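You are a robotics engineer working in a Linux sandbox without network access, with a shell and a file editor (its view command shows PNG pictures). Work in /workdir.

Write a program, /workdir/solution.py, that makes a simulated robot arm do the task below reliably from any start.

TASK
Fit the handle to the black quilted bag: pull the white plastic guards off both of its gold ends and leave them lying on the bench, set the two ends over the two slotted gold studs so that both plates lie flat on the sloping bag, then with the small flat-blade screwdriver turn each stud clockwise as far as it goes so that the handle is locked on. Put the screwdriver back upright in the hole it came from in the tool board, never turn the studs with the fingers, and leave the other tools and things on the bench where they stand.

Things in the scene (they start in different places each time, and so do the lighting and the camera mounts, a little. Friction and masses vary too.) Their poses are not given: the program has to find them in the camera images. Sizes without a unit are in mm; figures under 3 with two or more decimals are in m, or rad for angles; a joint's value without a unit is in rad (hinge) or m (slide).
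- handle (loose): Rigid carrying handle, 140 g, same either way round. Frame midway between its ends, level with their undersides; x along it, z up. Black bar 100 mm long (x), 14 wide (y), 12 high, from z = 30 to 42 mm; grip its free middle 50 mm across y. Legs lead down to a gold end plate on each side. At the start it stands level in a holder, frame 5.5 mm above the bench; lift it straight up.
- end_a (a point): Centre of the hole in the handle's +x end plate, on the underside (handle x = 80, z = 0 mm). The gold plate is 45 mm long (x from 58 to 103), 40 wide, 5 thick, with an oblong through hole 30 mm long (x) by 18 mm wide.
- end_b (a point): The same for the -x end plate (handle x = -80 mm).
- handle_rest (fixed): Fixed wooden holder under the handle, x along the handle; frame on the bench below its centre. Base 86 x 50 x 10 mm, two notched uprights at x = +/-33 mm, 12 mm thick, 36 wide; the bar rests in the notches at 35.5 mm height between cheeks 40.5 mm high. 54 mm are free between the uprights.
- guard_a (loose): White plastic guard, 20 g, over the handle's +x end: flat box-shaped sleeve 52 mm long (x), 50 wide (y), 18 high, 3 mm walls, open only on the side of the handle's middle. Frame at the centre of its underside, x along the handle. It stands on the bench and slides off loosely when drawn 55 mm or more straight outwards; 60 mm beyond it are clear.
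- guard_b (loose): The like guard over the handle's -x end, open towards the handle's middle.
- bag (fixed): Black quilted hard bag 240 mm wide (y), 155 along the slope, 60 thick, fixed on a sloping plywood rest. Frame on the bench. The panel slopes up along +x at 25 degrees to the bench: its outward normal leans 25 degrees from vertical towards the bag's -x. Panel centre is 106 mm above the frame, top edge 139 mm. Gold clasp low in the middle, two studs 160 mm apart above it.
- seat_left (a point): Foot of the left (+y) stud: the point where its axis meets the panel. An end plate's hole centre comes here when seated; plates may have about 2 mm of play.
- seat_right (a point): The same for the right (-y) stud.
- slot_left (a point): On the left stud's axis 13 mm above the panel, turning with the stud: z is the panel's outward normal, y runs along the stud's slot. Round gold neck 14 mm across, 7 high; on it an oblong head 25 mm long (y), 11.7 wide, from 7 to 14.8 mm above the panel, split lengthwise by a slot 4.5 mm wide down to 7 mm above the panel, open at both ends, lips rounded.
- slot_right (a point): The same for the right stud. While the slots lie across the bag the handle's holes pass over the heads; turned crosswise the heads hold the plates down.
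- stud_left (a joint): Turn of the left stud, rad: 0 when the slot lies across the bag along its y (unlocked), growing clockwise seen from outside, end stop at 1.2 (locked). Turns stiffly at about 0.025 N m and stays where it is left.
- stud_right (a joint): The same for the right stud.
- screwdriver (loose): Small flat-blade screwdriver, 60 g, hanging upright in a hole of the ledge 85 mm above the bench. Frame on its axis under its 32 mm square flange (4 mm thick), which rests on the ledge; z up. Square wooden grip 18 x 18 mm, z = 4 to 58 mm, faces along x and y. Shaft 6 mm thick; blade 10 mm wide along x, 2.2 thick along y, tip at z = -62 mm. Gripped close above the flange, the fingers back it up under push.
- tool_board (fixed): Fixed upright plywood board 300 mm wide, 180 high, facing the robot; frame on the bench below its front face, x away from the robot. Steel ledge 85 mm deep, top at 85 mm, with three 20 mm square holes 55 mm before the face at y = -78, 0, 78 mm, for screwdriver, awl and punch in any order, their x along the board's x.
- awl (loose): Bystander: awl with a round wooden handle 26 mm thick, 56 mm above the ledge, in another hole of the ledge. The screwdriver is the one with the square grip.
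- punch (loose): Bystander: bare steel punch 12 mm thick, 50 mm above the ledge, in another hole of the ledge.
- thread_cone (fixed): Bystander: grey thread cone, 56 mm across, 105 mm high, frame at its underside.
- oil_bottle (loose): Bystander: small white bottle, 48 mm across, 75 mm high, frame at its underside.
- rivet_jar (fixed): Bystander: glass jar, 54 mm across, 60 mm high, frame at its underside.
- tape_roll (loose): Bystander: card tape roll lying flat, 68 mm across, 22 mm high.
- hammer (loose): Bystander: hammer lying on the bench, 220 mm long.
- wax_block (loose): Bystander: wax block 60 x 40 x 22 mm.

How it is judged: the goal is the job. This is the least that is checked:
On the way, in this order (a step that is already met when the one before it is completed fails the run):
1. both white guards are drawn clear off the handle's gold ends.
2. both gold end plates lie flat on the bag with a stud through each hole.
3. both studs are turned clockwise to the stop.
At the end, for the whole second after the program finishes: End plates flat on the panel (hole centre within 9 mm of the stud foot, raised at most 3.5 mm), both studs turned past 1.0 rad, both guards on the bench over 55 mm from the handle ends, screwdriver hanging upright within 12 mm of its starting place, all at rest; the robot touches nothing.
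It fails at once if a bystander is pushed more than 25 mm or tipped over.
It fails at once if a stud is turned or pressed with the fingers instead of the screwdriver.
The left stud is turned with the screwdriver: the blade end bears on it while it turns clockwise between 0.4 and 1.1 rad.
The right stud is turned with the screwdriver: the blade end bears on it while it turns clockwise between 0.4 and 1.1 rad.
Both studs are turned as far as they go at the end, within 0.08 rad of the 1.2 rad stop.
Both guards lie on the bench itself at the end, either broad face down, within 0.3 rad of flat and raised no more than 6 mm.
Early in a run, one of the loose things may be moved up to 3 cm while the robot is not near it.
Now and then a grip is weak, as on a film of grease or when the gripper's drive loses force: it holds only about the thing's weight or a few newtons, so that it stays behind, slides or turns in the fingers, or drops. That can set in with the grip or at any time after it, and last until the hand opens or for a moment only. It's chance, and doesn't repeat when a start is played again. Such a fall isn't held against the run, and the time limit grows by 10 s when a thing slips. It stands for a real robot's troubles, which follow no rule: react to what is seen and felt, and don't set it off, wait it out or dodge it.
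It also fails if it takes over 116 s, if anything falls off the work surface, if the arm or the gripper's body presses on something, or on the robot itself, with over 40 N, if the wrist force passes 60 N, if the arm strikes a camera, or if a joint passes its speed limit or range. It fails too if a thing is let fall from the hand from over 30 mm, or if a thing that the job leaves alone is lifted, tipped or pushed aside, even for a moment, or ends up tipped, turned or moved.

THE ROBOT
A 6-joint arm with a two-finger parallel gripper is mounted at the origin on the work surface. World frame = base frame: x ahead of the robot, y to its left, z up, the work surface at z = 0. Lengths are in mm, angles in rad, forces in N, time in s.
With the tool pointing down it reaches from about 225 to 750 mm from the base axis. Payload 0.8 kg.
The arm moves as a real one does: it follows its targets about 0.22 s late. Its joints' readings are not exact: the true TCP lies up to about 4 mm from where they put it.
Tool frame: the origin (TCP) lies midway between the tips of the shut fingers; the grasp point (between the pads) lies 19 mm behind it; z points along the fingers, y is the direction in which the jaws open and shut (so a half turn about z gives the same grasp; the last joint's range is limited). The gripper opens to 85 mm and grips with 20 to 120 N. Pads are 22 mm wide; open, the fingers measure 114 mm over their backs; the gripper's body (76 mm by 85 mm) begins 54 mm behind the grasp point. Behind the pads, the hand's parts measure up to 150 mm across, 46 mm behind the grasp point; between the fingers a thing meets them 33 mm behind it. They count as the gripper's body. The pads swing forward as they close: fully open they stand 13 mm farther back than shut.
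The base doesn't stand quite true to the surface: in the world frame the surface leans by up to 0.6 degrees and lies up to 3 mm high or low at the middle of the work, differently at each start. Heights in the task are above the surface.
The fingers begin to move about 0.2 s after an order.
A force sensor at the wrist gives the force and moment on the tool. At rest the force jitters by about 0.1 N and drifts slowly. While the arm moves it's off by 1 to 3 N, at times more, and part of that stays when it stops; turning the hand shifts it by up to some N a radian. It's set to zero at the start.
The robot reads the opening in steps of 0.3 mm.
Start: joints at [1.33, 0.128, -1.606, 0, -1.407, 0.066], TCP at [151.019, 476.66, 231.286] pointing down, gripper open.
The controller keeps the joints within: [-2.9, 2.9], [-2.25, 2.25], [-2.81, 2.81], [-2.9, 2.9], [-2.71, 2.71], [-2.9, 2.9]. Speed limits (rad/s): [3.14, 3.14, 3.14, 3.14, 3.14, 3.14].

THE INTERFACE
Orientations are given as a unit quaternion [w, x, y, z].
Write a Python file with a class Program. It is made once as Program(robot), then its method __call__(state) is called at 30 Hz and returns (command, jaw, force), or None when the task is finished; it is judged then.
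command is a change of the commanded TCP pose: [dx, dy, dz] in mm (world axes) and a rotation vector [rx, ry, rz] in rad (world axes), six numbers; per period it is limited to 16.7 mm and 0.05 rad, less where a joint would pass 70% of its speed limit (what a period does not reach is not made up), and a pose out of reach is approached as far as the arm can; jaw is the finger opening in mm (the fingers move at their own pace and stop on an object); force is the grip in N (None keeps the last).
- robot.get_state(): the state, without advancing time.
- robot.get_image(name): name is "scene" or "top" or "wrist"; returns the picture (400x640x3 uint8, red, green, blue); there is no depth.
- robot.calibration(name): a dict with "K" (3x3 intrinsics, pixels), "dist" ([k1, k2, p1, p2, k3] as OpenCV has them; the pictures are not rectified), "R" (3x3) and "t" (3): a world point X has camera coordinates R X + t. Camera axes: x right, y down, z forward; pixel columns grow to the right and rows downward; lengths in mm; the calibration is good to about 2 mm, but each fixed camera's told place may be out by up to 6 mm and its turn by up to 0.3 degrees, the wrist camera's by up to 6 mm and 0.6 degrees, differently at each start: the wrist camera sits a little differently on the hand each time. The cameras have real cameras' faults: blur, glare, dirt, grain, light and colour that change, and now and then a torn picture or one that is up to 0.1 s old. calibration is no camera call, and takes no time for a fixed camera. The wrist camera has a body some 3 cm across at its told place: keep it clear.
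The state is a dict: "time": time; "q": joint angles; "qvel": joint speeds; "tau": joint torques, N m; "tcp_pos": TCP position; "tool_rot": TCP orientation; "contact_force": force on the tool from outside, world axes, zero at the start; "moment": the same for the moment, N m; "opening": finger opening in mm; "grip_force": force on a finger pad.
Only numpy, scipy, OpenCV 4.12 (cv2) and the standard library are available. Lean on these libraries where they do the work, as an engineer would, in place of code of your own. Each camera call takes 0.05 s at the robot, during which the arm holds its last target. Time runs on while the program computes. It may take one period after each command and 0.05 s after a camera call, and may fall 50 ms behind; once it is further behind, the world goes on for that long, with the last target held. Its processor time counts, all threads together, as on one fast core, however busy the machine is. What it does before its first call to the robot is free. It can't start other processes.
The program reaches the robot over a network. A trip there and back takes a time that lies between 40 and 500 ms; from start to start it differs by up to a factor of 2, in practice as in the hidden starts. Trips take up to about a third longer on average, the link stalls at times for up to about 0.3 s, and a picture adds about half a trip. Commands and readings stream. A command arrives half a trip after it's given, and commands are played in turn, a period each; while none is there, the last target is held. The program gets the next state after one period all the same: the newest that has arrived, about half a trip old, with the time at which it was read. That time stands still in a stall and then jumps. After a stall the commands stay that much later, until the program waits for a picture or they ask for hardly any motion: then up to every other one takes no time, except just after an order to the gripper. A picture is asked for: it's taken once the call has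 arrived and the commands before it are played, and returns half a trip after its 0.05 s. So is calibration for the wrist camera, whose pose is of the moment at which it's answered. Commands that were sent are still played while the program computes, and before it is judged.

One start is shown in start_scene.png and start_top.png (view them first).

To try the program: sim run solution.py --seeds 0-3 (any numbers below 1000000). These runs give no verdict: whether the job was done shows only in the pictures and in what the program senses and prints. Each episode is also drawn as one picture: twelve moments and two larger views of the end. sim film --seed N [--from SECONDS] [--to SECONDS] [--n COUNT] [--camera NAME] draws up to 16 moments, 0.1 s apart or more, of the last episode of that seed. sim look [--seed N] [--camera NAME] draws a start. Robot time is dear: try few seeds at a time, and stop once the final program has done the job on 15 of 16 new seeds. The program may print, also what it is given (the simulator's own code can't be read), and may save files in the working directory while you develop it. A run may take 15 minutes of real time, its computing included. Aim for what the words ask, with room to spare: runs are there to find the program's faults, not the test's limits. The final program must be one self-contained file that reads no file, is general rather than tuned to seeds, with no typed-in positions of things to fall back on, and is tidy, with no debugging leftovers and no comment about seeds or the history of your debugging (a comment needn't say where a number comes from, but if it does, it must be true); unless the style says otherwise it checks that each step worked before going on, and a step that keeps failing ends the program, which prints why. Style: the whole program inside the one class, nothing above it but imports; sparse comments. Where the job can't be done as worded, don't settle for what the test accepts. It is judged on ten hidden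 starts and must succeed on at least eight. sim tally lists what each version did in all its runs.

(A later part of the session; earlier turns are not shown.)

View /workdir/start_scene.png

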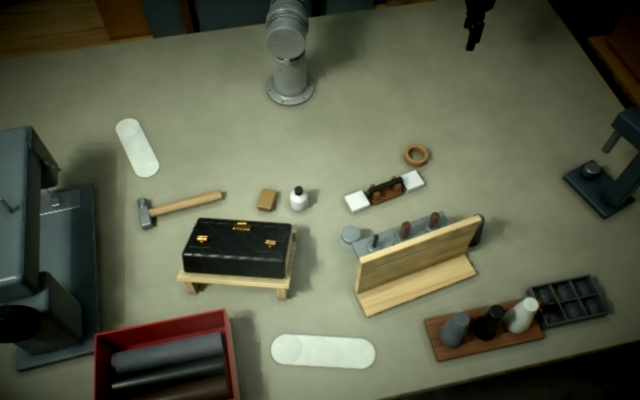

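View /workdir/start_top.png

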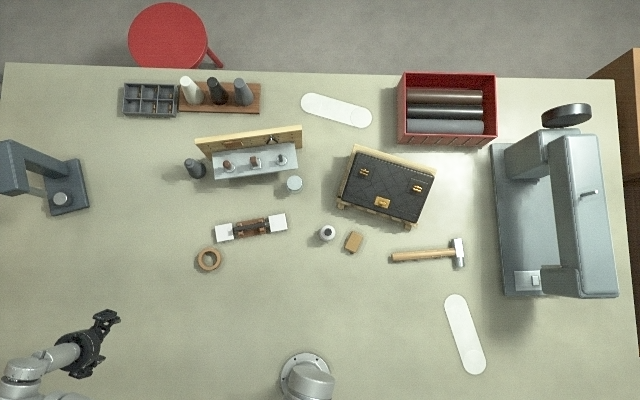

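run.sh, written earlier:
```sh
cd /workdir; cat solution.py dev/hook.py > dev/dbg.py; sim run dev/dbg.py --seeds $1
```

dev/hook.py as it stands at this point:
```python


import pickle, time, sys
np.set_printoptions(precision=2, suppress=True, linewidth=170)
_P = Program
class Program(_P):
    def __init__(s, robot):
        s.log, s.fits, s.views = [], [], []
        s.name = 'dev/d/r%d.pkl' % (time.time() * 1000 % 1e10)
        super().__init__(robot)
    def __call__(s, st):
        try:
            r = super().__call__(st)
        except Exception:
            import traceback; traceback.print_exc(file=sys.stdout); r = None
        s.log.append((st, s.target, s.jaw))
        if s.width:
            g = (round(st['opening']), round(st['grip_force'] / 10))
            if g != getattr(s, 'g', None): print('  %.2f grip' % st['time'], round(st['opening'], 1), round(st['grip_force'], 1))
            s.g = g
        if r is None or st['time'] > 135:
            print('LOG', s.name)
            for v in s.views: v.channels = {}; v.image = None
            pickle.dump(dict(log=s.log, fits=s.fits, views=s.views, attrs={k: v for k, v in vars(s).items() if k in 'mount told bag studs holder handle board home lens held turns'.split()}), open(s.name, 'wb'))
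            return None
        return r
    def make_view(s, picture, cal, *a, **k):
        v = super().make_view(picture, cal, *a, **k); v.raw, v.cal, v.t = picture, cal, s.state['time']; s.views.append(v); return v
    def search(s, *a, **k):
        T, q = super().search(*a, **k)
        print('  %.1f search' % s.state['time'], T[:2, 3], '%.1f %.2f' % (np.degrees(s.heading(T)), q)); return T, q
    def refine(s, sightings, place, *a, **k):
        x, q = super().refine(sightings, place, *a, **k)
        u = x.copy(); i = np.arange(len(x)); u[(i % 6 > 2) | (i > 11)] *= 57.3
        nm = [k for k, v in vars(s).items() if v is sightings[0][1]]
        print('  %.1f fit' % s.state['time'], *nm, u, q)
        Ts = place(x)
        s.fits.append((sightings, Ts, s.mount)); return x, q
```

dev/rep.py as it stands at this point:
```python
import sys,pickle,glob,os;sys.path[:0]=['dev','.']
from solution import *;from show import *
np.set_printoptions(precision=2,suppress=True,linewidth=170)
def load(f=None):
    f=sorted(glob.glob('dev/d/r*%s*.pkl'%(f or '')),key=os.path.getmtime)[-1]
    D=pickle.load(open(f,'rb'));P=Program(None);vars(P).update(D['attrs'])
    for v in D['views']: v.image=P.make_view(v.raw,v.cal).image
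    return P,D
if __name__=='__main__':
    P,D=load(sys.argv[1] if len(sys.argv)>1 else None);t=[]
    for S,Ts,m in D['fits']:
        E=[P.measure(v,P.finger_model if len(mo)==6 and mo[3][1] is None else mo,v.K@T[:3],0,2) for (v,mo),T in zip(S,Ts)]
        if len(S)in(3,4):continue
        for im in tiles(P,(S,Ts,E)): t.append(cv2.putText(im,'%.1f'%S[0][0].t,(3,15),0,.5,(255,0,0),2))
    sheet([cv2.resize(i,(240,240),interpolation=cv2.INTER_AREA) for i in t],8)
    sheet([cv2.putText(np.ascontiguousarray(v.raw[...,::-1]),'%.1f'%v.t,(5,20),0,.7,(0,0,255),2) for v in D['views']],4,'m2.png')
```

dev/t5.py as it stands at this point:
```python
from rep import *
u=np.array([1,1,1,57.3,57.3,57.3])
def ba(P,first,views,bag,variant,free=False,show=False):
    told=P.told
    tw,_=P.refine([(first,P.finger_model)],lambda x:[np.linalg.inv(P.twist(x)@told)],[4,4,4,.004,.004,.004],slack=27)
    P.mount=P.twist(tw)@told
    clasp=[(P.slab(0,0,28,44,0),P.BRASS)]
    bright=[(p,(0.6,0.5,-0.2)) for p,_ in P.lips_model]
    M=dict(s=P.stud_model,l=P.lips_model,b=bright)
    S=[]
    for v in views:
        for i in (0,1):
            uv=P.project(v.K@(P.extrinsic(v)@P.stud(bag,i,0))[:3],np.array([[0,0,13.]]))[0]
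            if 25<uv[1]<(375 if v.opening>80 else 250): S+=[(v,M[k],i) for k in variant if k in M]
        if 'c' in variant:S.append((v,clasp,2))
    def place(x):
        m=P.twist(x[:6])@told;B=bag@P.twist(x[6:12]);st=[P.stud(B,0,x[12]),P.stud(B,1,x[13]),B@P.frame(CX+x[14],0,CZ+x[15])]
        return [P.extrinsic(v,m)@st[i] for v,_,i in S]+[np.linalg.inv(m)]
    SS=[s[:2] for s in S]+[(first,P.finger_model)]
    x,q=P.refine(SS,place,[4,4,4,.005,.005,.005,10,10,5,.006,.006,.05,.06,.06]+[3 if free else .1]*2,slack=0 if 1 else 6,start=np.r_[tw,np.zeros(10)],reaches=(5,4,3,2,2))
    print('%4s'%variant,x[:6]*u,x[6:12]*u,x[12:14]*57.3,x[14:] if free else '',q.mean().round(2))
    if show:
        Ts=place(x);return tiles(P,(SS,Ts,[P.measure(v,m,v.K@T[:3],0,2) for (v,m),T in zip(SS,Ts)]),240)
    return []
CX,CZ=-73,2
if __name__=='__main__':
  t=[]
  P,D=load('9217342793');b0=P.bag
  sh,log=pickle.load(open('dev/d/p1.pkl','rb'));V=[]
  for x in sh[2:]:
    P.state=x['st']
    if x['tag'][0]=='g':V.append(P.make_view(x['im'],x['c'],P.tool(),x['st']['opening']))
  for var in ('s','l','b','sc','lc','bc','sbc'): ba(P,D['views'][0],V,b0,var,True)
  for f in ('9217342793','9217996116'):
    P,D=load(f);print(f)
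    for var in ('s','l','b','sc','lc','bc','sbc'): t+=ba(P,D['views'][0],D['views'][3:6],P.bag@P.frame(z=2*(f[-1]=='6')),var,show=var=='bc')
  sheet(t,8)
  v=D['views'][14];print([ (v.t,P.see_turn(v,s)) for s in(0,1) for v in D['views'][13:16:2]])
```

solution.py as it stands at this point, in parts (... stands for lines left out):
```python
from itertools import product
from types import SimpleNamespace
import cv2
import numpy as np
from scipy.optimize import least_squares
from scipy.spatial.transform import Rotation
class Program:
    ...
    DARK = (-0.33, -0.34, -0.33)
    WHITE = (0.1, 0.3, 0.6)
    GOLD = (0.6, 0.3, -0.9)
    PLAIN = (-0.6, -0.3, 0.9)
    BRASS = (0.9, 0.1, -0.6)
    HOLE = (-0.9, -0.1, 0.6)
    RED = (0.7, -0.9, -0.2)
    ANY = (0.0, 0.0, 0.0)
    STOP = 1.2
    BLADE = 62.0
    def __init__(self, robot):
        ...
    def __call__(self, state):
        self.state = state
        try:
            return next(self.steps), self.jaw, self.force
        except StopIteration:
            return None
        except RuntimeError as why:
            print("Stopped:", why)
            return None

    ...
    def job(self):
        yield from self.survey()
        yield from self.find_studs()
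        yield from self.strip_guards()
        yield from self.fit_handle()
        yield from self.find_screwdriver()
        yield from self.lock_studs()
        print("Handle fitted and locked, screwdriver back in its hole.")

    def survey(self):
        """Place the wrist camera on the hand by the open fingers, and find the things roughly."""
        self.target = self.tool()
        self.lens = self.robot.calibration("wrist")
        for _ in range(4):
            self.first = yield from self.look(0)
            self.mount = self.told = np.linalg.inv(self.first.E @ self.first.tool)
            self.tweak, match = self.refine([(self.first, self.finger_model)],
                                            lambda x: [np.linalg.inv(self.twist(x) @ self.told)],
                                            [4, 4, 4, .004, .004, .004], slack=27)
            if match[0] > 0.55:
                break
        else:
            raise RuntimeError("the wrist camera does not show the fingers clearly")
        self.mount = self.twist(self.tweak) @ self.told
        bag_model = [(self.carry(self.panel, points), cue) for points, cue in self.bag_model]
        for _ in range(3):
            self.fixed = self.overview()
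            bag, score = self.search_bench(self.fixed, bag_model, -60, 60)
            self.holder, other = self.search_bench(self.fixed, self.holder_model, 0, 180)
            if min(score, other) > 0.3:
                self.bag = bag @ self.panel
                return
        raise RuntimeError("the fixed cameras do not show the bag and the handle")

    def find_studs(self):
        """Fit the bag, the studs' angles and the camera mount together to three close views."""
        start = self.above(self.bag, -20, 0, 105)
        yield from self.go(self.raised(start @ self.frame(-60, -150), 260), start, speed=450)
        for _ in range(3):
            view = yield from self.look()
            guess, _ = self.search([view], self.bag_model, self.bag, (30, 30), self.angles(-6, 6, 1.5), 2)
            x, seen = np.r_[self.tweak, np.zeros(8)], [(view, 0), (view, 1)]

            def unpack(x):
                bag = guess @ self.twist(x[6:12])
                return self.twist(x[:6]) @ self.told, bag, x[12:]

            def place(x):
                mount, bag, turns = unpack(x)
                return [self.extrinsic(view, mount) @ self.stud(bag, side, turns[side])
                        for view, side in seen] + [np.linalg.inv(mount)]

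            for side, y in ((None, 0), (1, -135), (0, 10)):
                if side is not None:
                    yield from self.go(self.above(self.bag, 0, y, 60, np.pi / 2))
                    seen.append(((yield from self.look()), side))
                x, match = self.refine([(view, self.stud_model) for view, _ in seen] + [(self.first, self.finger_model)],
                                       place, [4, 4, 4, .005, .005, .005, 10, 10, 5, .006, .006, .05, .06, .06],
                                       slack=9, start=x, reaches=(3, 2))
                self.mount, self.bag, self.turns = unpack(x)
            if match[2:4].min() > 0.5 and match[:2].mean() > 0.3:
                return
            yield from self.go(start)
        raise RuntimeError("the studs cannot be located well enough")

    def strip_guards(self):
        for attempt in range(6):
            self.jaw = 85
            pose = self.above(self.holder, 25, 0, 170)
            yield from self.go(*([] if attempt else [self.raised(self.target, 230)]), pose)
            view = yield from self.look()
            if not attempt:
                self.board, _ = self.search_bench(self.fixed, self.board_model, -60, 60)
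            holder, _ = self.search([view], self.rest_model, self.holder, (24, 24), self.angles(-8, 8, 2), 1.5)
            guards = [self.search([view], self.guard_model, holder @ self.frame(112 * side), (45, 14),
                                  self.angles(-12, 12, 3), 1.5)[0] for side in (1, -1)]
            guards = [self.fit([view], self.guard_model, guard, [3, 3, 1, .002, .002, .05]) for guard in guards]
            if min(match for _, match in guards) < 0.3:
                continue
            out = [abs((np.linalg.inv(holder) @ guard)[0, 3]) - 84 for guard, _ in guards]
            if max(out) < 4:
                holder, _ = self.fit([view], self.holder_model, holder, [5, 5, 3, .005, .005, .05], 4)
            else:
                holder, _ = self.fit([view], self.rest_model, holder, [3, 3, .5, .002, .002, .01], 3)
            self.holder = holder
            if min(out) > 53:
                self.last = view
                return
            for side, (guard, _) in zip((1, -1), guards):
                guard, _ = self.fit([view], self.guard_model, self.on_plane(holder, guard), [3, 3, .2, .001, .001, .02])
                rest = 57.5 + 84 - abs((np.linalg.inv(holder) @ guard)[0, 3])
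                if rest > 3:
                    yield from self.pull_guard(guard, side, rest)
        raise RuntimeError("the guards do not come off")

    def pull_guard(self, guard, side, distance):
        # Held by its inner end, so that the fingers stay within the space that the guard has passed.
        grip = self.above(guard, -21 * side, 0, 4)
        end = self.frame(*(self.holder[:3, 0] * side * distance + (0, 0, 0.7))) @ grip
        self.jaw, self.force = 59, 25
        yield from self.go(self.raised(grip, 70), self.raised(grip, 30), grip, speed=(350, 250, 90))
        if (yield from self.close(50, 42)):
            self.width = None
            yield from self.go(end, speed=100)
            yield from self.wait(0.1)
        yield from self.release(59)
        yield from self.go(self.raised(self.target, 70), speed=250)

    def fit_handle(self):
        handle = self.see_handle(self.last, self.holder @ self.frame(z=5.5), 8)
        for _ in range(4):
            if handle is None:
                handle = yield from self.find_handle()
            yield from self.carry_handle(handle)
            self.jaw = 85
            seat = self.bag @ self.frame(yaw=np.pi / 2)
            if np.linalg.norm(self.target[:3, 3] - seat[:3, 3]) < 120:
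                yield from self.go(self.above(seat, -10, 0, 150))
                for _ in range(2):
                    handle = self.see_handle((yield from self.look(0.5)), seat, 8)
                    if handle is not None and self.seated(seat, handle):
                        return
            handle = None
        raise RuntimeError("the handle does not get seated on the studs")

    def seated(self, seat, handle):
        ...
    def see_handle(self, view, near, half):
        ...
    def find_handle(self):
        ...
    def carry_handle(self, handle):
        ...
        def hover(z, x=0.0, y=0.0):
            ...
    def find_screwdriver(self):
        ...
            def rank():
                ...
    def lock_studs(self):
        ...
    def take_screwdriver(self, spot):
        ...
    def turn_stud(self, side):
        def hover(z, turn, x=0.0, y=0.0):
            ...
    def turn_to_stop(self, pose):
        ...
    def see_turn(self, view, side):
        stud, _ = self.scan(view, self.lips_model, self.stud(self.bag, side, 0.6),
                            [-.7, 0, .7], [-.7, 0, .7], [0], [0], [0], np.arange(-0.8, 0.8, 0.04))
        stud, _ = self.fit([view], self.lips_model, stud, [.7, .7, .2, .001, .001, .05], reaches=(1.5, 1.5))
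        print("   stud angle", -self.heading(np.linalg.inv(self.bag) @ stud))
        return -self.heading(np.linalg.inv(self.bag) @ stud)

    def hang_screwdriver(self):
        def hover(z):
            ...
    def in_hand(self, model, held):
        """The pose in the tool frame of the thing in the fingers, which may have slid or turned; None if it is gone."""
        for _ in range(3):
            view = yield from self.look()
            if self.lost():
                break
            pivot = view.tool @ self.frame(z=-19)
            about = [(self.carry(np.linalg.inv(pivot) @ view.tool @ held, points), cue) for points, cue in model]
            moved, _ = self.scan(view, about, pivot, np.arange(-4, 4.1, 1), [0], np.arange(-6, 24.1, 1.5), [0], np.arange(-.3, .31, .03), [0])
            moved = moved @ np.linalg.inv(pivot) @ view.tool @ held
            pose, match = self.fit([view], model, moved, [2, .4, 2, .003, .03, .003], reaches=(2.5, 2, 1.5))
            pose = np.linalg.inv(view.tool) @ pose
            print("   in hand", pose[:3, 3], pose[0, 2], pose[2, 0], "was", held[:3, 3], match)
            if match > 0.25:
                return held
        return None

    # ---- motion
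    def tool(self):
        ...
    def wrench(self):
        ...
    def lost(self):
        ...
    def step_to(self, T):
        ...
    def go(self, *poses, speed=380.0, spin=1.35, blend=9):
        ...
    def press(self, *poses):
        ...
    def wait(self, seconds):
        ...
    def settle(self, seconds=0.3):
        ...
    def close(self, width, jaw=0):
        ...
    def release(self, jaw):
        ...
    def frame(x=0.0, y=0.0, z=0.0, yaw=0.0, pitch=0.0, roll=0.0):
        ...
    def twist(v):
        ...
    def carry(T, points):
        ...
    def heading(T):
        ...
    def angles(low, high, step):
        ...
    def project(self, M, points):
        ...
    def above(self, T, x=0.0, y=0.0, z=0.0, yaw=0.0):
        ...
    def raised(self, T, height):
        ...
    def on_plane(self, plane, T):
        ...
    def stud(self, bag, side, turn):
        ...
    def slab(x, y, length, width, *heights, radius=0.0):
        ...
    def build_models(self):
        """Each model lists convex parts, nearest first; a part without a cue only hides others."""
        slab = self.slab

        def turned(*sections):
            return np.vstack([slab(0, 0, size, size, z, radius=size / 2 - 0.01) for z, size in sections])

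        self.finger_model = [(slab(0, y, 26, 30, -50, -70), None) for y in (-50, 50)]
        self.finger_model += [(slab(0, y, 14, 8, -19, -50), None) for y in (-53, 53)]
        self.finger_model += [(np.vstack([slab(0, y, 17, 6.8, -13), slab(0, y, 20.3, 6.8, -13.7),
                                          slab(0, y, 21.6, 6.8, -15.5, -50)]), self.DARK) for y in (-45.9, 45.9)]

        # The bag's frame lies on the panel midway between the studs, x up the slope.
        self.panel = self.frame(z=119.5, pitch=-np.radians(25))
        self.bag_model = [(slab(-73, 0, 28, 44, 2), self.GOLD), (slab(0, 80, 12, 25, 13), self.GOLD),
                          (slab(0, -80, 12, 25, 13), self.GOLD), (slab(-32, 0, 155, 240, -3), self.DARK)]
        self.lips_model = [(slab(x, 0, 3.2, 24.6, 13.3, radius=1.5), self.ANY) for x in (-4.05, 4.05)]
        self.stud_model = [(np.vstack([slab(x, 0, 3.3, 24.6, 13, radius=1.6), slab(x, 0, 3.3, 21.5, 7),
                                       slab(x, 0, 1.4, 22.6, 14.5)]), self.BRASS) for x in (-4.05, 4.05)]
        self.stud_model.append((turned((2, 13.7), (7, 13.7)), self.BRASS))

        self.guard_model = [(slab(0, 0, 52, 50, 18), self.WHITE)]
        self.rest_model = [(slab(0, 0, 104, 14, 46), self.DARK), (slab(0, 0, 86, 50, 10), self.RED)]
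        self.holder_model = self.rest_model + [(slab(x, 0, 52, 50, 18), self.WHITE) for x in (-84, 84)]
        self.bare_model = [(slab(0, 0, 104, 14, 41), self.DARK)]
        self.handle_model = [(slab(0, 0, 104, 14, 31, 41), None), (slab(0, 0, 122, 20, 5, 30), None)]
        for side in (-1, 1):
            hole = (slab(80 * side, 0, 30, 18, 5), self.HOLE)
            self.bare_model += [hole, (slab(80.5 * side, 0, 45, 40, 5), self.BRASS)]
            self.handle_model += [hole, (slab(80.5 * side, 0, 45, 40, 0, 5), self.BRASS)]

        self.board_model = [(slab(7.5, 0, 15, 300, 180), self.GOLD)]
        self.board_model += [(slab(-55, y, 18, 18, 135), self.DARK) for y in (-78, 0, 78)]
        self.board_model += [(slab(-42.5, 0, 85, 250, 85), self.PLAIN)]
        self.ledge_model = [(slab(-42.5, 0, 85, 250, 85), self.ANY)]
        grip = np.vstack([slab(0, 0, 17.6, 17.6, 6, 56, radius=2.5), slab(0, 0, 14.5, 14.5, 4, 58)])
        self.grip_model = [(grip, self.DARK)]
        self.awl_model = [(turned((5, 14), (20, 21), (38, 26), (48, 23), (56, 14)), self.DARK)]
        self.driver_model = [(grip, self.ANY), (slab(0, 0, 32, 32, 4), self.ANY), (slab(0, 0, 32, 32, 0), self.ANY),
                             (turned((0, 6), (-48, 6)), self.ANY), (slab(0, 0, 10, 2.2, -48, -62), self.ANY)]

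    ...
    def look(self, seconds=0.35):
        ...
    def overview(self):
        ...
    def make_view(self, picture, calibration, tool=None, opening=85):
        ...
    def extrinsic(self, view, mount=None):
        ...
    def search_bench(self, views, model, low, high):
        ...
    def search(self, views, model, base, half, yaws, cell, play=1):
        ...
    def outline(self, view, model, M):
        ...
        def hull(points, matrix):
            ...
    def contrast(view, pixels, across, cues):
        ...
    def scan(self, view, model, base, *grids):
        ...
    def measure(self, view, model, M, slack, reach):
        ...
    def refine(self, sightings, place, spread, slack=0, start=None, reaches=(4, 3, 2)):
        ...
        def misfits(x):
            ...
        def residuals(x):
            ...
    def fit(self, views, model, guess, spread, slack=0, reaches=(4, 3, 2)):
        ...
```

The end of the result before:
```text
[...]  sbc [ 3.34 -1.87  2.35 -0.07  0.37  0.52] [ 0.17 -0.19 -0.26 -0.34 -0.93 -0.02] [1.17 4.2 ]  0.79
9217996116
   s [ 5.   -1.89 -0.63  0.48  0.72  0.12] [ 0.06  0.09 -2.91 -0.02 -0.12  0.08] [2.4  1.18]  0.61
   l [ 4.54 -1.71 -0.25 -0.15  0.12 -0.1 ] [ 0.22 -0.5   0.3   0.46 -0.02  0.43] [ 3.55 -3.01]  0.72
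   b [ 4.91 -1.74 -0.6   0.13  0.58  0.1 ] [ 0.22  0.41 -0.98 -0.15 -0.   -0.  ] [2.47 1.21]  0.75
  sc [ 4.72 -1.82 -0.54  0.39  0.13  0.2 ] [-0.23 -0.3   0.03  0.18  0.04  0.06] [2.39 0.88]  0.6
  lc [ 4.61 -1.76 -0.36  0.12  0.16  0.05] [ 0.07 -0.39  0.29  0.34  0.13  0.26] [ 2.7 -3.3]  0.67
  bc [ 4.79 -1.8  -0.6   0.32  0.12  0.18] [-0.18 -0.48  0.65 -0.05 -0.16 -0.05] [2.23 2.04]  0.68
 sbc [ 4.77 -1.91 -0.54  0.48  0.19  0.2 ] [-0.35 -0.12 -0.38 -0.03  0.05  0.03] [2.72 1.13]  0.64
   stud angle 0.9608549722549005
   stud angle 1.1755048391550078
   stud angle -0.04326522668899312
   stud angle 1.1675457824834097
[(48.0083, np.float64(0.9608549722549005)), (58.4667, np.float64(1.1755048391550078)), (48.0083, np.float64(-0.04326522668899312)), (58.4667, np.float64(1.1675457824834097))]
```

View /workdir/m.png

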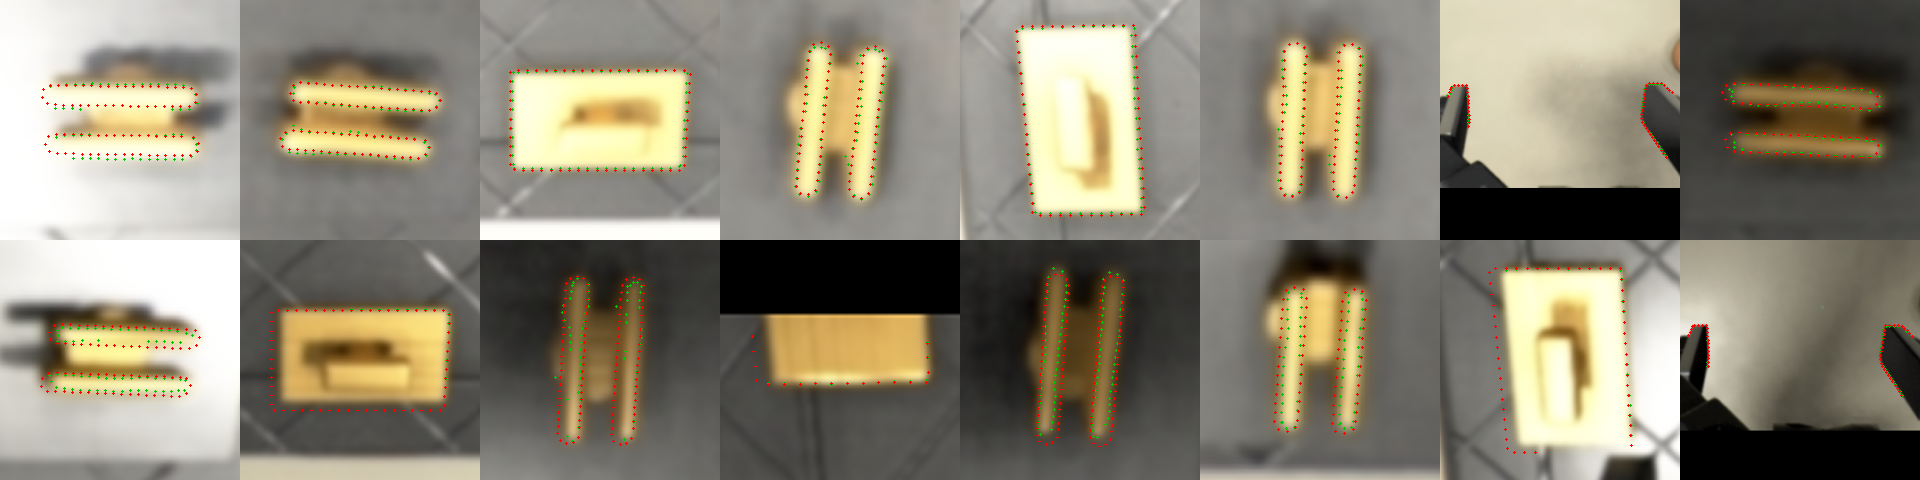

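```bash
cd /workdir; cat > dev/t6.py <<'E'
from rep import *
import t5
P,D=load('9217342793');b0=P.bag
sh,log=pickle.load(open('dev/d/p1.pkl','rb'));V=[]
for x in sh[2:]:
    P.state=x['st']
    if x['tag'][0]=='g':V.append(P.make_view(x['im'],x['c'],P.tool(),x['st']['opening']))
P.mount=P.twist([2.88,-1.78,2.86,-.41/57.3,.15/57.3,.24/57.3])@P.told
B=b0@P.twist([-.23,-.36,1.27,.2/57.3,0,-.13/57.3])
m=[(P.slab(0,0,27,43,0),P.BRASS)]
def pl(x,vs): return [P.extrinsic(v)@B@P.frame(-73+x[0],x[1],2+x[2])@np.diag([1+x[3],1+x[4],1,1]) for v in vs]
vs=[V[i] for i in(1,2,3,5,6)]
x,q=P.refine([(v,m) for v in vs],lambda x:pl(x,vs),[3,3,3,.1,.1]);print(x[:3]+[-73,0,2],27*(1+x[3]),43*(1+x[4]),q)
P,D=load('9217996116');B=P.bag@P.frame(z=2.5);vs=D['views'][3:6:2]
x,q=P.refine([(v,m) for v in vs],lambda x:pl(x,vs),[3,3,3,.1,.1]);print(x[:3]+[-73,0,2],27*(1+x[3]),43*(1+x[4]),q)
E
python3 dev/t6.py
```

```text
[-72.02  -0.07   0.98] 26.556194562553703 42.78475143182813 [0.97 0.96 0.98 0.27 0.47]
[-73.76  -1.42  -3.96] 26.260186440562087 42.607275476767 [0.98 0.89]
```

```bash
cd /workdir; sed -i 's/P.slab(0,0,28,44,0)/P.slab(0,0,26.4,42.7,0)/; s/^CX,CZ=.*/CX,CZ=-72,1.5/' dev/t5.py; python3 dev/t5.py | grep -E "c \[|^9"
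python3 - <<'E'
s=open('solution.py').read()
a=s.index("    def find_studs");b=s.index("    def pull_guard")
s=s[:a]+'''    def find_studs(self):
        """Fit the bag, the studs' angles and the camera mount together to three close views."""
        start = self.above(self.bag, -55, -20, 105)
        yield from self.go(self.raised(start @ self.frame(-30, -150), 250), start, speed=450)
        for _ in range(3):
            view = yield from self.look()
            guess, _ = self.search([view], self.bag_model, self.bag, (30, 30), self.angles(-6, 6, 1.5), 1.5)
            x, seen = np.r_[self.tweak, np.zeros(8)], []

            def unpack(x):
                return self.twist(x[:6]) @ self.told, guess @ self.twist(x[6:12]), x[12:]

            def place(x):
                mount, bag, turns = unpack(x)
                parts = [self.stud(bag, 0, turns[0]), self.stud(bag, 1, turns[1]), bag]
                cameras = {id(view): self.extrinsic(view, mount) for view, _, part in seen if part == 2}
                return [cameras[id(view)] @ parts[part] for view, _, part in seen] + [np.linalg.inv(mount)]

            for y, sides in ((None, (0, 1)), (-125, (1,)), (10, (0,))):
                if y is not None:
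                    yield from self.go(self.above(self.bag, -10, y, 70, np.pi / 2))
                    view = yield from self.look()
                seen += [(view, model, side) for side in sides for model in (self.stud_model, self.lips_model)]
                seen.append((view, self.clasp_model, 2))
                x, match = self.refine([item[:2] for item in seen] + [(self.first, self.finger_model)], place,
                                       [4, 4, 4, .005, .005, .005, 10, 10, 5, .006, .006, .05, .06, .06],
                                       start=x, reaches=(5, 3, 2) if y is None else (3, 2))
                self.mount, self.bag, self.turns = unpack(x)
            if match.mean() > 0.5:
                return
            yield from self.go(start)
        raise RuntimeError("the studs cannot be located well enough")

    def strip_guards(self):
        """Pull the guards off; returns the view that shows both clear of the handle."""
        pose = self.above(self.holder, 25, 0, 175)
        yield from self.go(self.raised(self.target, 230), pose)
        for _ in range(3):
            view = yield from self.look()
            holder, _ = self.search([view], self.holder_model, self.holder, (42, 42), self.angles(-8, 8, 2), 1.5)
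            holder, match = self.fit([view], self.holder_model, holder, [5, 5, 3, .005, .005, .05])
            if match > 0.35:
                break
        else:
            raise RuntimeError("the handle is not seen in its holder")
        self.holder = holder
        for _ in range(6):
            cleared = 0
            for side in (1, -1):
                guard, _ = self.search([view], self.guard_model, holder @ self.frame(115 * side), (39, 12), self.angles(-12, 12, 3), 1.5)
                guard, match = self.fit([view], self.guard_model, guard, [3, 3, .2, .001, .001, .03])
                drawn = abs((np.linalg.inv(holder) @ guard)[0, 3]) - 84
                if match > 0.3 and drawn > 54:
                    cleared += 1
                elif match > 0.3:
                    yield from self.pull_guard(guard, side, 58 - drawn)
            if cleared == 2:
                return view
            self.jaw = 85
            yield from self.go(pose)
            view = yield from self.look()
        raise RuntimeError("the guards do not come off")

'''+s[b:]
s=s.replace("""        yield from self.strip_guards()
        yield from self.fit_handle()
""","""        view = yield from self.strip_guards()
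        yield from self.fit_handle(view)
""").replace("def fit_handle(self):","def fit_handle(self, view):").replace("self.see_handle(self.last, self.holder @ self.frame(z=5.5), 8)","self.see_handle(view, self.holder @ self.frame(z=5.5), 12)")
s=s.replace("""            self.fixed = self.overview()
            bag, score = self.search_bench(self.fixed, bag_model, -60, 60)
            self.holder, other = self.search_bench(self.fixed, self.holder_model, 0, 180)
            if min(score, other) > 0.3:
""","""            views = self.overview()
            (bag, self.holder, self.board), scores = zip(self.search_bench(views, bag_model, -60, 60),
                                                         self.search_bench(views, self.holder_model, 0, 180),
                                                         self.search_bench(views, self.board_model, -60, 60))
            if min(scores) > 0.25:
""").replace("do not show the bag and the handle","do not show the bag, the handle and the tool board")
s=s.replace("(slab(-73, 0, 28, 44, 2), self.GOLD)","(slab(-72, 0, 26, 42, 2), self.GOLD)")
s=s.replace("""        self.lips_model = [(slab(x, 0, 3.2, 24.6, 13.3, radius=1.5), self.ANY) for x in (-4.05, 4.05)]
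""","""        self.clasp_model = [(slab(-72, 0, 26.4, 42.7, 1.5), self.BRASS)]
        self.lips_model = [(slab(x, 0, 3.2, 24.6, 13.3, radius=1.5), self.SHINE) for x in (-4.05, 4.05)]
""").replace("    HOLE =","    SHINE = (0.6, 0.5, -0.2)\n    HOLE =")
s=s.replace("""        self.rest_model = [(slab(0, 0, 104, 14, 46), self.DARK), (slab(0, 0, 86, 50, 10), self.RED)]
        self.holder_model = self.rest_model + [""","""        self.holder_model = [(slab(0, 0, 104, 14, 46), self.DARK), (slab(0, 0, 86, 50, 10), self.RED)]
        self.holder_model += [""")
s=s.replace("[-.7, 0, .7], [-.7, 0, .7], [0]","np.arange(-2, 2.1, .5), np.arange(-2, 2.1, .5), [0]")
a=s.index("            pivot = view.tool");b=s.index("        return None\n\n    # ---- motion")
s=s[:a]+'''            pivot = view.tool @ self.frame(z=-19)
            local = np.linalg.inv(pivot) @ view.tool @ held
            moved, _ = self.scan(view, [(self.carry(local, points), cue) for points, cue in model], pivot,
                                 np.arange(-4, 4.1, 1), [0], np.arange(-6, 24.1, 1.5), [0], np.arange(-.3, .31, .03), [0])
            kept, steady = self.fit([view], model, view.tool @ held, [1, .3, .5, .002, .004, .002], reaches=(3, 2, 1.5))
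            moved, match = self.fit([view], model, moved @ local, [2, .3, 2, .002, .03, .002], reaches=(3, 2, 1.5))
            for T, m in ((kept, steady), (moved, match)):
                T = np.linalg.inv(view.tool) @ T
                print("   in hand", T[:3, 3], round(T[0, 2], 3), m)
            if max(steady, match) > 0.4:
                return np.linalg.inv(view.tool) @ (moved if match > steady + 0.12 else kept)
'''+s[b:]
open('solution.py','w').write(s)
s=open('dev/hook.py').read()
s=s.replace("        print('  %.1f fit'","        if not nm or nm[0] not in ('grip_model','awl_model','driver_model') or q[0]>.5: print('  %.1f fit'")
open('dev/hook.py','w').write(s)
s=open('dev/rep.py').read()
s=s.replace("if len(S)in(3,4):continue","if len(S)in(6,9):continue")
open('dev/rep.py','w').write(s)
E
sh dev/run.sh 1-4
```

```text
  sc [ 2.91 -1.86  2.94 -0.38  0.17  0.26] [-0.39 -0.41  1.9   0.27  0.32 -0.1 ] [0.48 4.1 ] [-0.02 -1.83] 0.83
  lc [ 2.92 -1.83  2.88 -0.38  0.15  0.21] [-0.25 -0.39  1.09  0.14  0.23 -0.07] [0.58 4.14] [-0.09 -0.73] 0.87
  bc [ 2.9  -1.82  2.9  -0.38  0.16  0.2 ] [-0.25 -0.43  0.92  0.1   0.24 -0.08] [0.62 4.06] [-0.08 -0.6 ] 0.84
 sbc [ 2.89 -1.85  2.98 -0.39  0.19  0.24] [-0.38 -0.42  1.28  0.24  0.49 -0.1 ] [0.57 4.19] [ 0.01 -1.42] 0.83
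9217342793
  sc [ 3.28 -1.85  2.17 -0.18  0.21  0.62] [-0.06 -0.09  1.77 -0.38 -0.24 -0.06] [0.93 3.83]  0.78
  lc [ 3.19 -1.79  2.36 -0.25  0.18  0.55] [ 0.03 -0.25  1.31 -0.42  0.02 -0.06] [1.05 3.97]  0.82
  bc [ 3.13 -1.78  2.46 -0.26  0.18  0.52] [ 0.03 -0.34  1.06 -0.43  0.12 -0.06] [0.92 3.99]  0.81
 sbc [ 3.27 -1.84  2.23 -0.19  0.2   0.59] [-0.04 -0.16  1.22 -0.46  0.05 -0.06] [1.2  4.16]  0.8
9217996116
  sc [ 4.59 -1.87 -0.19  0.58  0.19  0.15] [-0.43 -0.64 -0.89  0.2  -0.26  0.14] [2.95 0.68]  0.7
  lc [ 4.65 -1.89 -0.27  0.59  0.16  0.15] [-0.57 -0.85 -0.52  0.05 -0.48 -0.02] [2.77 0.87]  0.8
  bc [ 4.67 -1.89 -0.3   0.59  0.17  0.15] [-0.48 -0.77 -0.45 -0.05 -0.46  0.03] [2.75 1.81]  0.78
 sbc [ 4.66 -1.91 -0.24  0.6   0.23  0.15] [-0.44 -0.58 -0.91  0.11 -0.2   0.09] [2.75 1.15]  0.71
seed 1: ran (75.68 s, 2.0 s of it while the program computed)
  peaks (forces smoothed over 0.04 s; joint_speed as a share of its limit): {'wrist_N': 9.9, 'joint_speed': 0.61}
  printed:
      0.6 fit finger_model [ 2.04  4.03  2.16 -0.18  0.04  0.19] [0.94]
      0.6 search [ 620. -184.] -4.0 0.62
      0.6 search [440. 204.] 88.0 0.60
      0.6 search [704. 120.] 16.0 0.49
      5.0 search [ 621.98 -194.66] -4.0 0.49
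      5.0 fit stud_model [ 2.15  4.04  2.1  -0.1   0.28  0.26  0.33  2.71 -2.68 -0.21  0.3   0.14  2.6   5.31] [0.44 0.67 0.75 0.91 0.79 0.95]
      7.3 fit stud_model [ 1.87  4.06  2.09 -0.13 -0.19  0.33 -0.72  2.71 -2.6  -0.14  0.49  0.09  2.44  4.94] [0.37 0.61 0.75 0.91 0.78 0.62 0.8  0.27 0.89]
      8.8 fit stud_model [ 1.8   4.01  2.24  0.06 -0.39  0.31 -0.83  3.43 -1.79  0.16  0.26 -0.03  4.05  4.66] [0.36 0.83 0.75 0.91 0.95 0.56 0.68 0.71 0.52 0.49 0.95 0.94]
      11.3 search [441.29 197.95] 88.0 0.65
      11.3 fit holder_model [-0.02  1.07  1.63  0.06  0.08 -0.42] [0.66]
      11.3 search [443.75 281.4 ] 87.6 0.91
      11.3 fit guard_model [ 0.48  0.06  0.01 -0.    0.   -0.02] [0.95]
      15.5 search [436.69 114.54] 87.6 0.81
      15.5 fit guard_model [-0.41  0.06  0.03  0.    0.01 -0.09] [0.86]
      21.5 search [446.16 338.34] 87.6 0.83
      21.5 fit guard_model [ 0.71 -0.47  0.02 -0.    0.   -1.38] [0.97]
      21.5 search [432.65  54.66] 90.6 0.84
      21.5 fit guard_model [ 0.58 -0.78  0.04 -0.    0.01 -1.5 ] [0.85]
      21.5 search [441.72 197.91] 87.6 0.62
      21.5 fit handle_model [-0.41  0.35 -0.24 -0.    0.5   0.04] [0.78]
      23.44 grip 13.1 52.5
      27.1 fit handle_model [ 0.85 -0.05 -0.86  0.01  0.27 -0.02] [0.95]
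      27.1 fit handle_model [-0.08 -0.18  1.21 -0.    1.   -0.01] [0.94]
       in hand [ 0.85  0.05 17.86] 0.005 0.94907355
       in hand [ 0.96  0.18 20.28] -0.013 0.9425708
       contact 10.865695652061742
      33.9 search [ 621.18 -193.17] 86.0 0.51
      33.9 fit handle_model [-0.54  0.77  0.95 -0.01  0.88 -0.11] [0.82]
      36.0 search [705.1  116.15] 14.0 0.64
      36.0 fit ledge_model [-0.38 -0.78 -2.38  0.05 -0.05 -0.36] [0.58]
      36.0 fit grip_model [ 0.99  0.53 -0.08 -0.07  0.02 -0.49] [0.66]
      37.4 fit awl_model [ 1.43 -2.19 -0.11  0.03  0.01 -0.16] [0.62]
      39.49 grip 17.5 49.5
      43.3 fit driver_model [ 0.64  0.12 -0.14  0.02 -0.02 -0.  ] [0.68]
      43.3 fit driver_model [-0.18 -0.06 -0.55  0.01  0.2  -0.01] [0.76]
       in hand [ 0.64 -0.12  9.14] -0.0 0.68071795
       in hand [-0.18  0.06 11.05] 0.003 0.7561233
       turn 0.42 [-3.19 -5.54  1.58  1.51 -0.94 -0.09] -0.029526755514120248 17.52
      51.9 fit lips_model [-0.15  0.43 -0.01 -0.   -0.   -1.03] [0.71]
       stud angle 1.1779513784320856
      54.7 fit driver_model [ 0.03  0.06 -0.45  0.01  0.14 -0.  ] [0.54]
      54.7 fit driver_model [ 0.82  0.1   0.39  0.02 -0.13 -0.  ] [0.64]
       in hand [ 0.67 -0.19  9.59] 0.002 0.5361946
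       in hand [ 0.63 -0.22  8.78] 0.027 0.64273393
       turn 0.42 [-4.5  -5.16  1.88  1.32 -1.16 -0.1 ] -0.034613396586721155 17.52
      63.2 fit lips_model [-0.04  0.35 -0.01 -0.    0.   -1.04] [0.72]
       stud angle 1.178226598049915
      66.4 fit driver_model [-0.45 -0.03 -0.    0.01  0.03 -0.  ] [0.59]
      66.4 fit driver_model [ 0.08 -0.16 -0.25 -0.   -0.1   0.  ] [0.66]
       in hand [ 0.21 -0.16  9.59] 0.003 0.5895288
       in hand [-0.11 -0.02  9.85] 0.03 0.6581888
      74.2 fit grip_model [-0.81 -3.42 -0.04 -1.11 -0.12  2.72] [0.59]
    Handle fitted and locked, screwdriver back in its hole.
    LOG dev/d/r9218297738.pkl
seed 2: ran (93.11 s, 2.09 s of it while the program computed)
  peaks (forces smoothed over 0.04 s; joint_speed as a share of its limit): {'wrist_N': 12.81, 'joint_speed': 0.55}
  printed:
      0.6 fit finger_model [ 4.32 -0.88  0.36 -0.    0.   -0.03] [0.8]
      0.6 search [ 608. -244.] -28.0 0.63
      0.6 search [460. 220.] 80.0 0.61
      0.6 search [696. 136.] 12.0 0.51
      5.4 search [ 603.49 -246.7 ] -26.3 0.63
      5.4 fit stud_model [ 4.36 -0.88  0.31 -0.01  0.04 -0.04 -2.39  0.68 -0.22  0.04  0.06 -0.03  3.15  0.97] [0.76 0.91 0.61 0.85 0.97 0.81]
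      7.8 fit stud_model [ 4.35 -1.04  0.5   0.31  0.09 -0.2  -2.26  1.76  0.08 -0.17  0.01  0.22  3.36  0.69] [0.77 0.91 0.58 0.77 0.97 0.68 0.74 0.9  0.87]
      9.3 fit stud_model [ 4.58 -1.11  0.15  0.64  0.06  0.12 -1.8   2.03  1.3   0.51 -0.07 -0.24  4.07  0.32] [0.7  0.93 0.67 0.79 0.97 0.66 0.73 0.71 0.45 0.61 0.44 0.86]
      11.9 search [453.83 219.56] 78.0 0.70
      11.9 fit holder_model [ 0.98  0.06  1.29 -0.02 -0.09  0.47] [0.73]
      11.9 search [470.66 302.35] 78.5 0.92
      11.9 fit guard_model [ 0.41 -0.06  0.05 -0.    0.   -0.03] [0.97]
      16.1 search [437.28 138.72] 78.5 0.81
      16.1 fit guard_model [-0.33 -0.08  0.01  0.    0.    0.01] [0.89]
      22.1 search [483.52 357.9 ] 78.5 0.73
      22.1 fit guard_model [ 0.55  0.67  0.04 -0.    0.   -1.79] [0.98]
      22.1 search [423.83  80.23] 81.5 0.80
      22.1 fit guard_model [ 0.24  0.32  0.03  0.    0.01 -2.21] [0.96]
      22.1 search [453.67 219.05] 78.5 0.70
      22.1 fit handle_model [ 0.82 -0.67  0.38 -0.01  0.19 -0.77] [0.86]
      23.98 grip 13.1 52.1
      27.8 fit handle_model [-0.75 -0.2  -0.11  0.   -0.03 -0.09] [0.87]
      27.8 fit handle_model [ 0.25 -0.21 -0.95  0.   -0.64 -0.08] [0.87]
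       in hand [-0.75  0.2  17.11] -0.001 0.87442374
       in hand [-0.75  0.21 17.95] -0.011 0.8678387
       contact 5.013454746915636
      34.7 search [ 598.99 -242.72] 63.4 0.59
      34.7 fit handle_model [ 0.09 -1.5   1.1  -0.   -0.5  -0.19] [0.85]
      36.8 search [689.72 136.71] 10.0 0.59
      36.8 fit ledge_model [ 0.56  0.01  0.06  0.01 -0.03 -0.18] [0.59]
      36.8 fit grip_model [-0.31 -0.45 -0.03 -0.03 -0.03 -0.29] [0.5]
      38.2 fit grip_model [ 0.03 -2.69 -0.03 -0.    0.03  0.19] [0.51]
      40.26 grip 17.5 50.5
      43.8 fit driver_model [ 0.09  0.16  0.31  0.04 -0.09 -0.01] [0.72]
      43.8 fit driver_model [ 0.05  0.04  0.27  0.02 -0.08 -0.02] [0.64]
       in hand [ 0.09 -0.16  8.69] -0.002 0.7215479
       in hand [-0.11 -0.04 10.22] -0.031 0.6435621
       turn 0.42 [-0.17  1.83  0.96 -0.41 -0.22 -0.14] -0.0371834319492123 17.52
      52.3 fit lips_model [ 0.24  0.6  -0.01 -0.    0.   -1.88] [0.9]
       stud angle 1.1928554719299935
      55.0 fit driver_model [ 0.03  0.22 -0.45  0.04  0.14 -0.01] [0.6]
      55.0 fit driver_model [-1.07 -0.22 -1.41  0.03 -0.6  -0.  ] [0.72]
       in hand [ 0.12 -0.38  9.15] 0.001 0.5997918
       in hand [-2.97  0.05 13.11] -0.012 0.72299695
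       turn 0.42 [-2.72 -1.46 -7.42  0.5  -0.86 -0.01] -0.025903240143275528 17.52
       turn 0.5 [-0.93 -0.16 -6.29  0.08 -0.4   0.  ] -0.025903240143275528 17.52
       turn 0.5800000000000001 [-0.73  0.01 -5.73 -0.   -0.33  0.01] -0.025903240143275528 17.52
       turn 0.66 [-0.79  0.31 -6.26 -0.05 -0.32  0.  ] -0.025903240143275528 17.52
       turn 0.74 [-0.78  0.3  -6.32 -0.09 -0.32 -0.01] -0.025903240143275528 17.52
      67.6 fit lips_model [ 0.12 -0.13 -0.01  0.    0.   -1.15] [0.9]
       stud angle 0.9000690834911529
      69.0 fit driver_model [ 0.8   0.25  1.2   0.04  0.56 -0.01] [0.72]
       in hand [-3.49  0.1  13.16] -0.012 0.49412438
       in hand [-1.25 -0.19 11.95] -0.032 0.72140586
       turn 0.42 [ 0.06  3.59 -2.24 -0.9  -0.1  -0.03] -0.027260991095164777 17.52
       turn 0.5 [ 0.21  5.02 -5.43 -1.18 -0.08 -0.04] -0.027260991095164777 17.52
       turn 0.5800000000000001 [ 0.72  4.52 -7.06 -1.17  0.02 -0.05] -0.027260991095164777 17.52
       turn 0.66 [ 1.26  4.2  -9.   -1.11  0.09 -0.06] -0.027260991095164777 17.52
       turn 0.74 [  1.69   1.18 -12.28  -0.23   0.19  -0.  ] -0.027260991095164777 17.52
      80.7 fit lips_model [ 0.28  0.65 -0.02 -0.    0.   -2.04] [0.89]
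       stud angle 1.1956307945991367
      83.9 fit driver_model [-0.32  0.04 -0.16  0.03  0.11 -0.01] [0.7]
      83.9 fit driver_model [-0.25  0.04  0.21  0.02  0.55 -0.01] [0.7]
       in hand [-1.57 -0.23 12.12] -0.03 0.69799644
       in hand [-1.51 -0.24 11.75] -0.023 0.6970222
      91.6 fit grip_model [-0.3  -2.29 -0.04 -0.5   0.12 -0.04] [0.56]
    Handle fitted and locked, screwdriver back in its hole.
    LOG dev/d/r9218297142.pkl
seed 3: ran (41.89 s, 1.93 s of it while the program computed)
  peaks (forces smoothed over 0.04 s; joint_speed as a share of its limit): {'wrist_N': 12.28, 'joint_speed': 0.62}
  printed:
      0.3 fit finger_model [-0.73 -0.19  3.34 -0.22  0.04  0.29] [0.79]
      0.3 search [ 596. -240.] -12.0 0.65
      0.3 search [432. 196.] 84.0 0.61
      0.3 search [676. 176.] 4.0 0.47
      4.2 search [ 592.72 -242.37] -13.7 0.58
      4.2 fit stud_model [-0.68 -0.18  3.3  -0.19  0.06  0.36 -0.73 -0.67 -0.72 -0.1   0.01 -0.33  4.86  3.96] [0.64 0.94 0.91 0.95 0.95 0.78]
      6.3 fit stud_model [-0.75 -0.25  3.31 -0.09 -0.06  0.26 -1.03 -0.18 -0.53 -0.26  0.11 -0.2   4.92  3.36] [0.71 0.98 0.89 0.96 0.95 0.66 0.57 0.91 0.78]
      7.6 fit stud_model [-0.76 -0.27  3.35 -0.07 -0.09  0.24 -1.1  -0.09 -0.68 -0.29  0.07 -0.18  5.32  3.3 ] [0.63 0.96 0.93 0.95 0.95 0.65 0.57 0.87 0.55 0.59 0.96 0.78]
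      10.0 search [429.33 199.3 ] 82.0 0.68
      10.0 fit holder_model [-0.15 -0.23 -1.57 -0.08 -0.04 -0.78] [0.72]
      10.0 search [442.28 281.64] 81.2 0.94
      10.0 fit guard_model [ 0.38 -0.08  0.04 -0.    0.   -0.1 ] [0.98]
      14.2 search [416.8  116.59] 81.2 0.84
      14.2 fit guard_model [-0.31 -0.08  0.03 -0.    0.   -0.11] [0.9]
      19.9 search [450.75 336.49] 81.2 0.69
      19.9 fit guard_model [ 1.01 -0.15  0.03 -0.    0.   -0.16] [0.98]
      19.9 search [407.87  58.78] 81.2 0.83
      19.9 fit guard_model [-0.52  0.72  0.04 -0.    0.01  0.78] [0.96]
      19.9 search [429.53 199.11] 81.2 0.65
      19.9 fit handle_model [-0.22 -0.85 -0.46 -0.01  0.18 -0.07] [0.84]
      21.80 grip 13.1 52.9
      25.3 fit handle_model [ 0.65 -0.25 -0.51 -0.    0.14 -0.06] [0.93]
      25.3 fit handle_model [-0.29 -0.3  -0.75 -0.    0.31 -0.07] [0.96]
       in hand [ 0.65  0.25 17.51] 0.003 0.93168706
       in hand [ 0.71  0.3  17.75] 0.005 0.9586895
       contact 12.452763475760946
      31.8 search [ 589.33 -243.69] 76.4 0.55
      31.8 fit handle_model [ 0.4  -0.41  1.62  0.01  0.52 -0.05] [0.82]
      33.8 search [673.87 177.86] 2.0 0.53
      33.8 fit ledge_model [ 0.53  0.05  1.32 -0.    0.01  0.29] [0.62]
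      35.1 fit awl_model [-0.01 -2.34 -0.1   0.03  0.01  0.03] [0.5]
      36.4 search [674.   175.86] 2.0 0.54
      36.4 fit ledge_model [ 0.34  1.68  1.6  -0.01  0.02  0.43] [0.63]
      36.4 fit grip_model [-2.57 -0.13 -0.01 -0.02  0.04 -0.03] [0.51]
      39.1 search [674.   175.86] 2.0 0.54
      39.1 fit ledge_model [ 0.28  1.74  1.53 -0.01  0.02  0.43] [0.63]
    Stopped: the screwdriver cannot be told from the other tools
    LOG dev/d/r9218297518.pkl
seed 4: ran (74.43 s, 1.94 s of it while the program computed)
  peaks (forces smoothed over 0.04 s; joint_speed as a share of its limit): {'wrist_N': 9.46, 'joint_speed': 0.54}
  printed:
      0.4 fit finger_model [-1.29 -0.09 -3.45 -0.21  0.04  0.27] [0.86]
      0.4 search [ 644. -232.] -28.0 0.60
      0.4 search [452. 196.] 80.0 0.69
      0.4 search [700. 176.] 0.0 0.56
      4.5 search [ 649.01 -231.27] -26.3 0.68
      4.5 fit stud_model [-1.23 -0.07 -3.51 -0.36  0.23  0.3  -1.85 -0.28  0.81  0.14  0.22 -0.09  5.68  3.04] [0.78 0.88 0.77 0.81 0.96 0.9 ]
      6.8 fit stud_model [-1.25 -0.17 -3.41 -0.07  0.21  0.22 -1.77  0.69  1.34 -0.1   0.24  0.09  5.79  2.66] [0.9  0.89 0.72 0.89 0.94 0.51 0.47 0.77 0.82]
      8.1 fit stud_model [-1.12 -0.22 -3.59  0.11  0.22  0.4  -1.49  0.78  2.13  0.35  0.25 -0.16  6.08  2.22] [0.88 0.91 0.67 0.81 0.98 0.49 0.45 0.77 0.56 0.64 0.6  0.82]
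      10.5 search [456.43 195.22] 82.0 0.63
      10.5 fit holder_model [ 1.25  1.38  3.73 -0.01  0.08 -0.26] [0.74]
      10.5 search [467.23 279.29] 81.7 0.91
      10.5 fit guard_model [ 0.46 -0.02  0.03 -0.    0.    0.11] [0.98]
      14.6 search [443.24 114.02] 81.7 0.86
      14.6 fit guard_model [-0.53  0.04  0.03 -0.    0.    0.05] [0.92]
      20.3 search [475.41 335.7 ] 81.7 0.66
      20.3 fit guard_model [ 0.67 -0.41  0.03 -0.    0.   -1.07] [0.98]
      20.3 search [433.36  56.34] 84.7 0.84
      20.3 fit guard_model [-0.37 -0.77  0.05 -0.    0.01 -1.45] [0.84]
      20.3 search [455.24 196.66] 81.7 0.62
      20.3 fit handle_model [-0.11 -0.74 -0.05  0.    0.49 -0.12] [0.91]
      22.15 grip 13.1 52.4
      25.6 fit handle_model [-0.45  0.04 -0.18  0.    0.02 -0.02] [0.92]
      25.6 fit handle_model [-0.33  0.04 -1.35  0.   -1.35 -0.04] [0.93]
       in hand [-0.45 -0.04 17.18] 0.0 0.9230815
       in hand [-0.45 -0.04 16.83] 0.006 0.93279314
       contact 9.373256163783143
      32.1 search [ 645.09 -228.98] 63.4 0.55
      32.1 fit handle_model [-0.25 -0.48  0.65  0.    0.13  0.03] [0.87]
      34.3 search [704. 174.] -2.0 0.59
      34.3 fit ledge_model [ 0.2   0.89  0.92 -0.01  0.03  1.29] [0.58]
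      36.7 search [704. 174.] -2.0 0.59
      36.7 fit ledge_model [ 0.25  0.71  1.2  -0.01  0.04  1.35] [0.6]
      38.0 fit awl_model [ 1.07  3.93 -0.09 -0.03  0.   -0.05] [0.53]
      40.02 grip 17.5 50.0
      43.7 fit driver_model [-0.78  0.12 -0.24  0.    0.02 -0.  ] [0.56]
      43.7 fit driver_model [0.21 0.19 0.69 0.   0.22 0.  ] [0.54]
       in hand [-0.78 -0.12  9.24] 0.0 0.55901927
       in hand [-0.33 -0.19 14.18] -0.086 0.5438487
       contact 6.016671062932546
       turn 0.42 [ 0.12 -0.27  3.47 -0.18 -0.21 -0.12] -0.02440459828730856 17.52
      51.6 fit lips_model [-0.63  0.18 -0.01 -0.   -0.    0.27] [0.49]
       stud angle 1.2353069129076797
      54.2 fit driver_model [-0.47  0.18 -0.26  0.02  0.1   0.  ] [0.68]
      54.2 fit driver_model [ 0.48  0.33 -0.17  0.03 -0.42 -0.  ] [0.5]
       in hand [-1.25 -0.3   9.5 ] 0.002 0.6798342
       in hand [ 0.84 -0.45  7.89] 0.023 0.5036982
       contact 4.5325217672236855
       turn 0.42 [-0.28 -0.44  1.8  -0.14 -0.3  -0.12] -0.02349634961092349 17.52
      62.2 fit lips_model [-0.09  0.06 -0.   -0.   -0.   -0.69] [0.47]
       stud angle 1.2119791763570507
      65.8 fit driver_model [-0.31  0.06 -0.06  0.01  0.01  0.01] [0.73]
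      65.8 fit driver_model [-1.19 -0.18 -1.88 -0.01 -0.76  0.01] [0.78]
       in hand [-1.56 -0.36  9.56] 0.002 0.73495376
       in hand [-2.35 -0.12 11.3 ] 0.019 0.77731776
      73.0 fit grip_model [-0.84  0.52 -0.03  0.24  0.32  0.4 ] [0.55]
    Handle fitted and locked, screwdriver back in its hole.
    LOG dev/d/r9218297707.pkl
seed 1 drawn, picture: /workdir/pics/film_8_1.png
seed 2 drawn, picture: /workdir/pics/film_8_2.png
seed 3 drawn, picture: /workdir/pics/film_8_3.png
seed 4 drawn, picture: /workdir/pics/film_8_4.png
4 run
```

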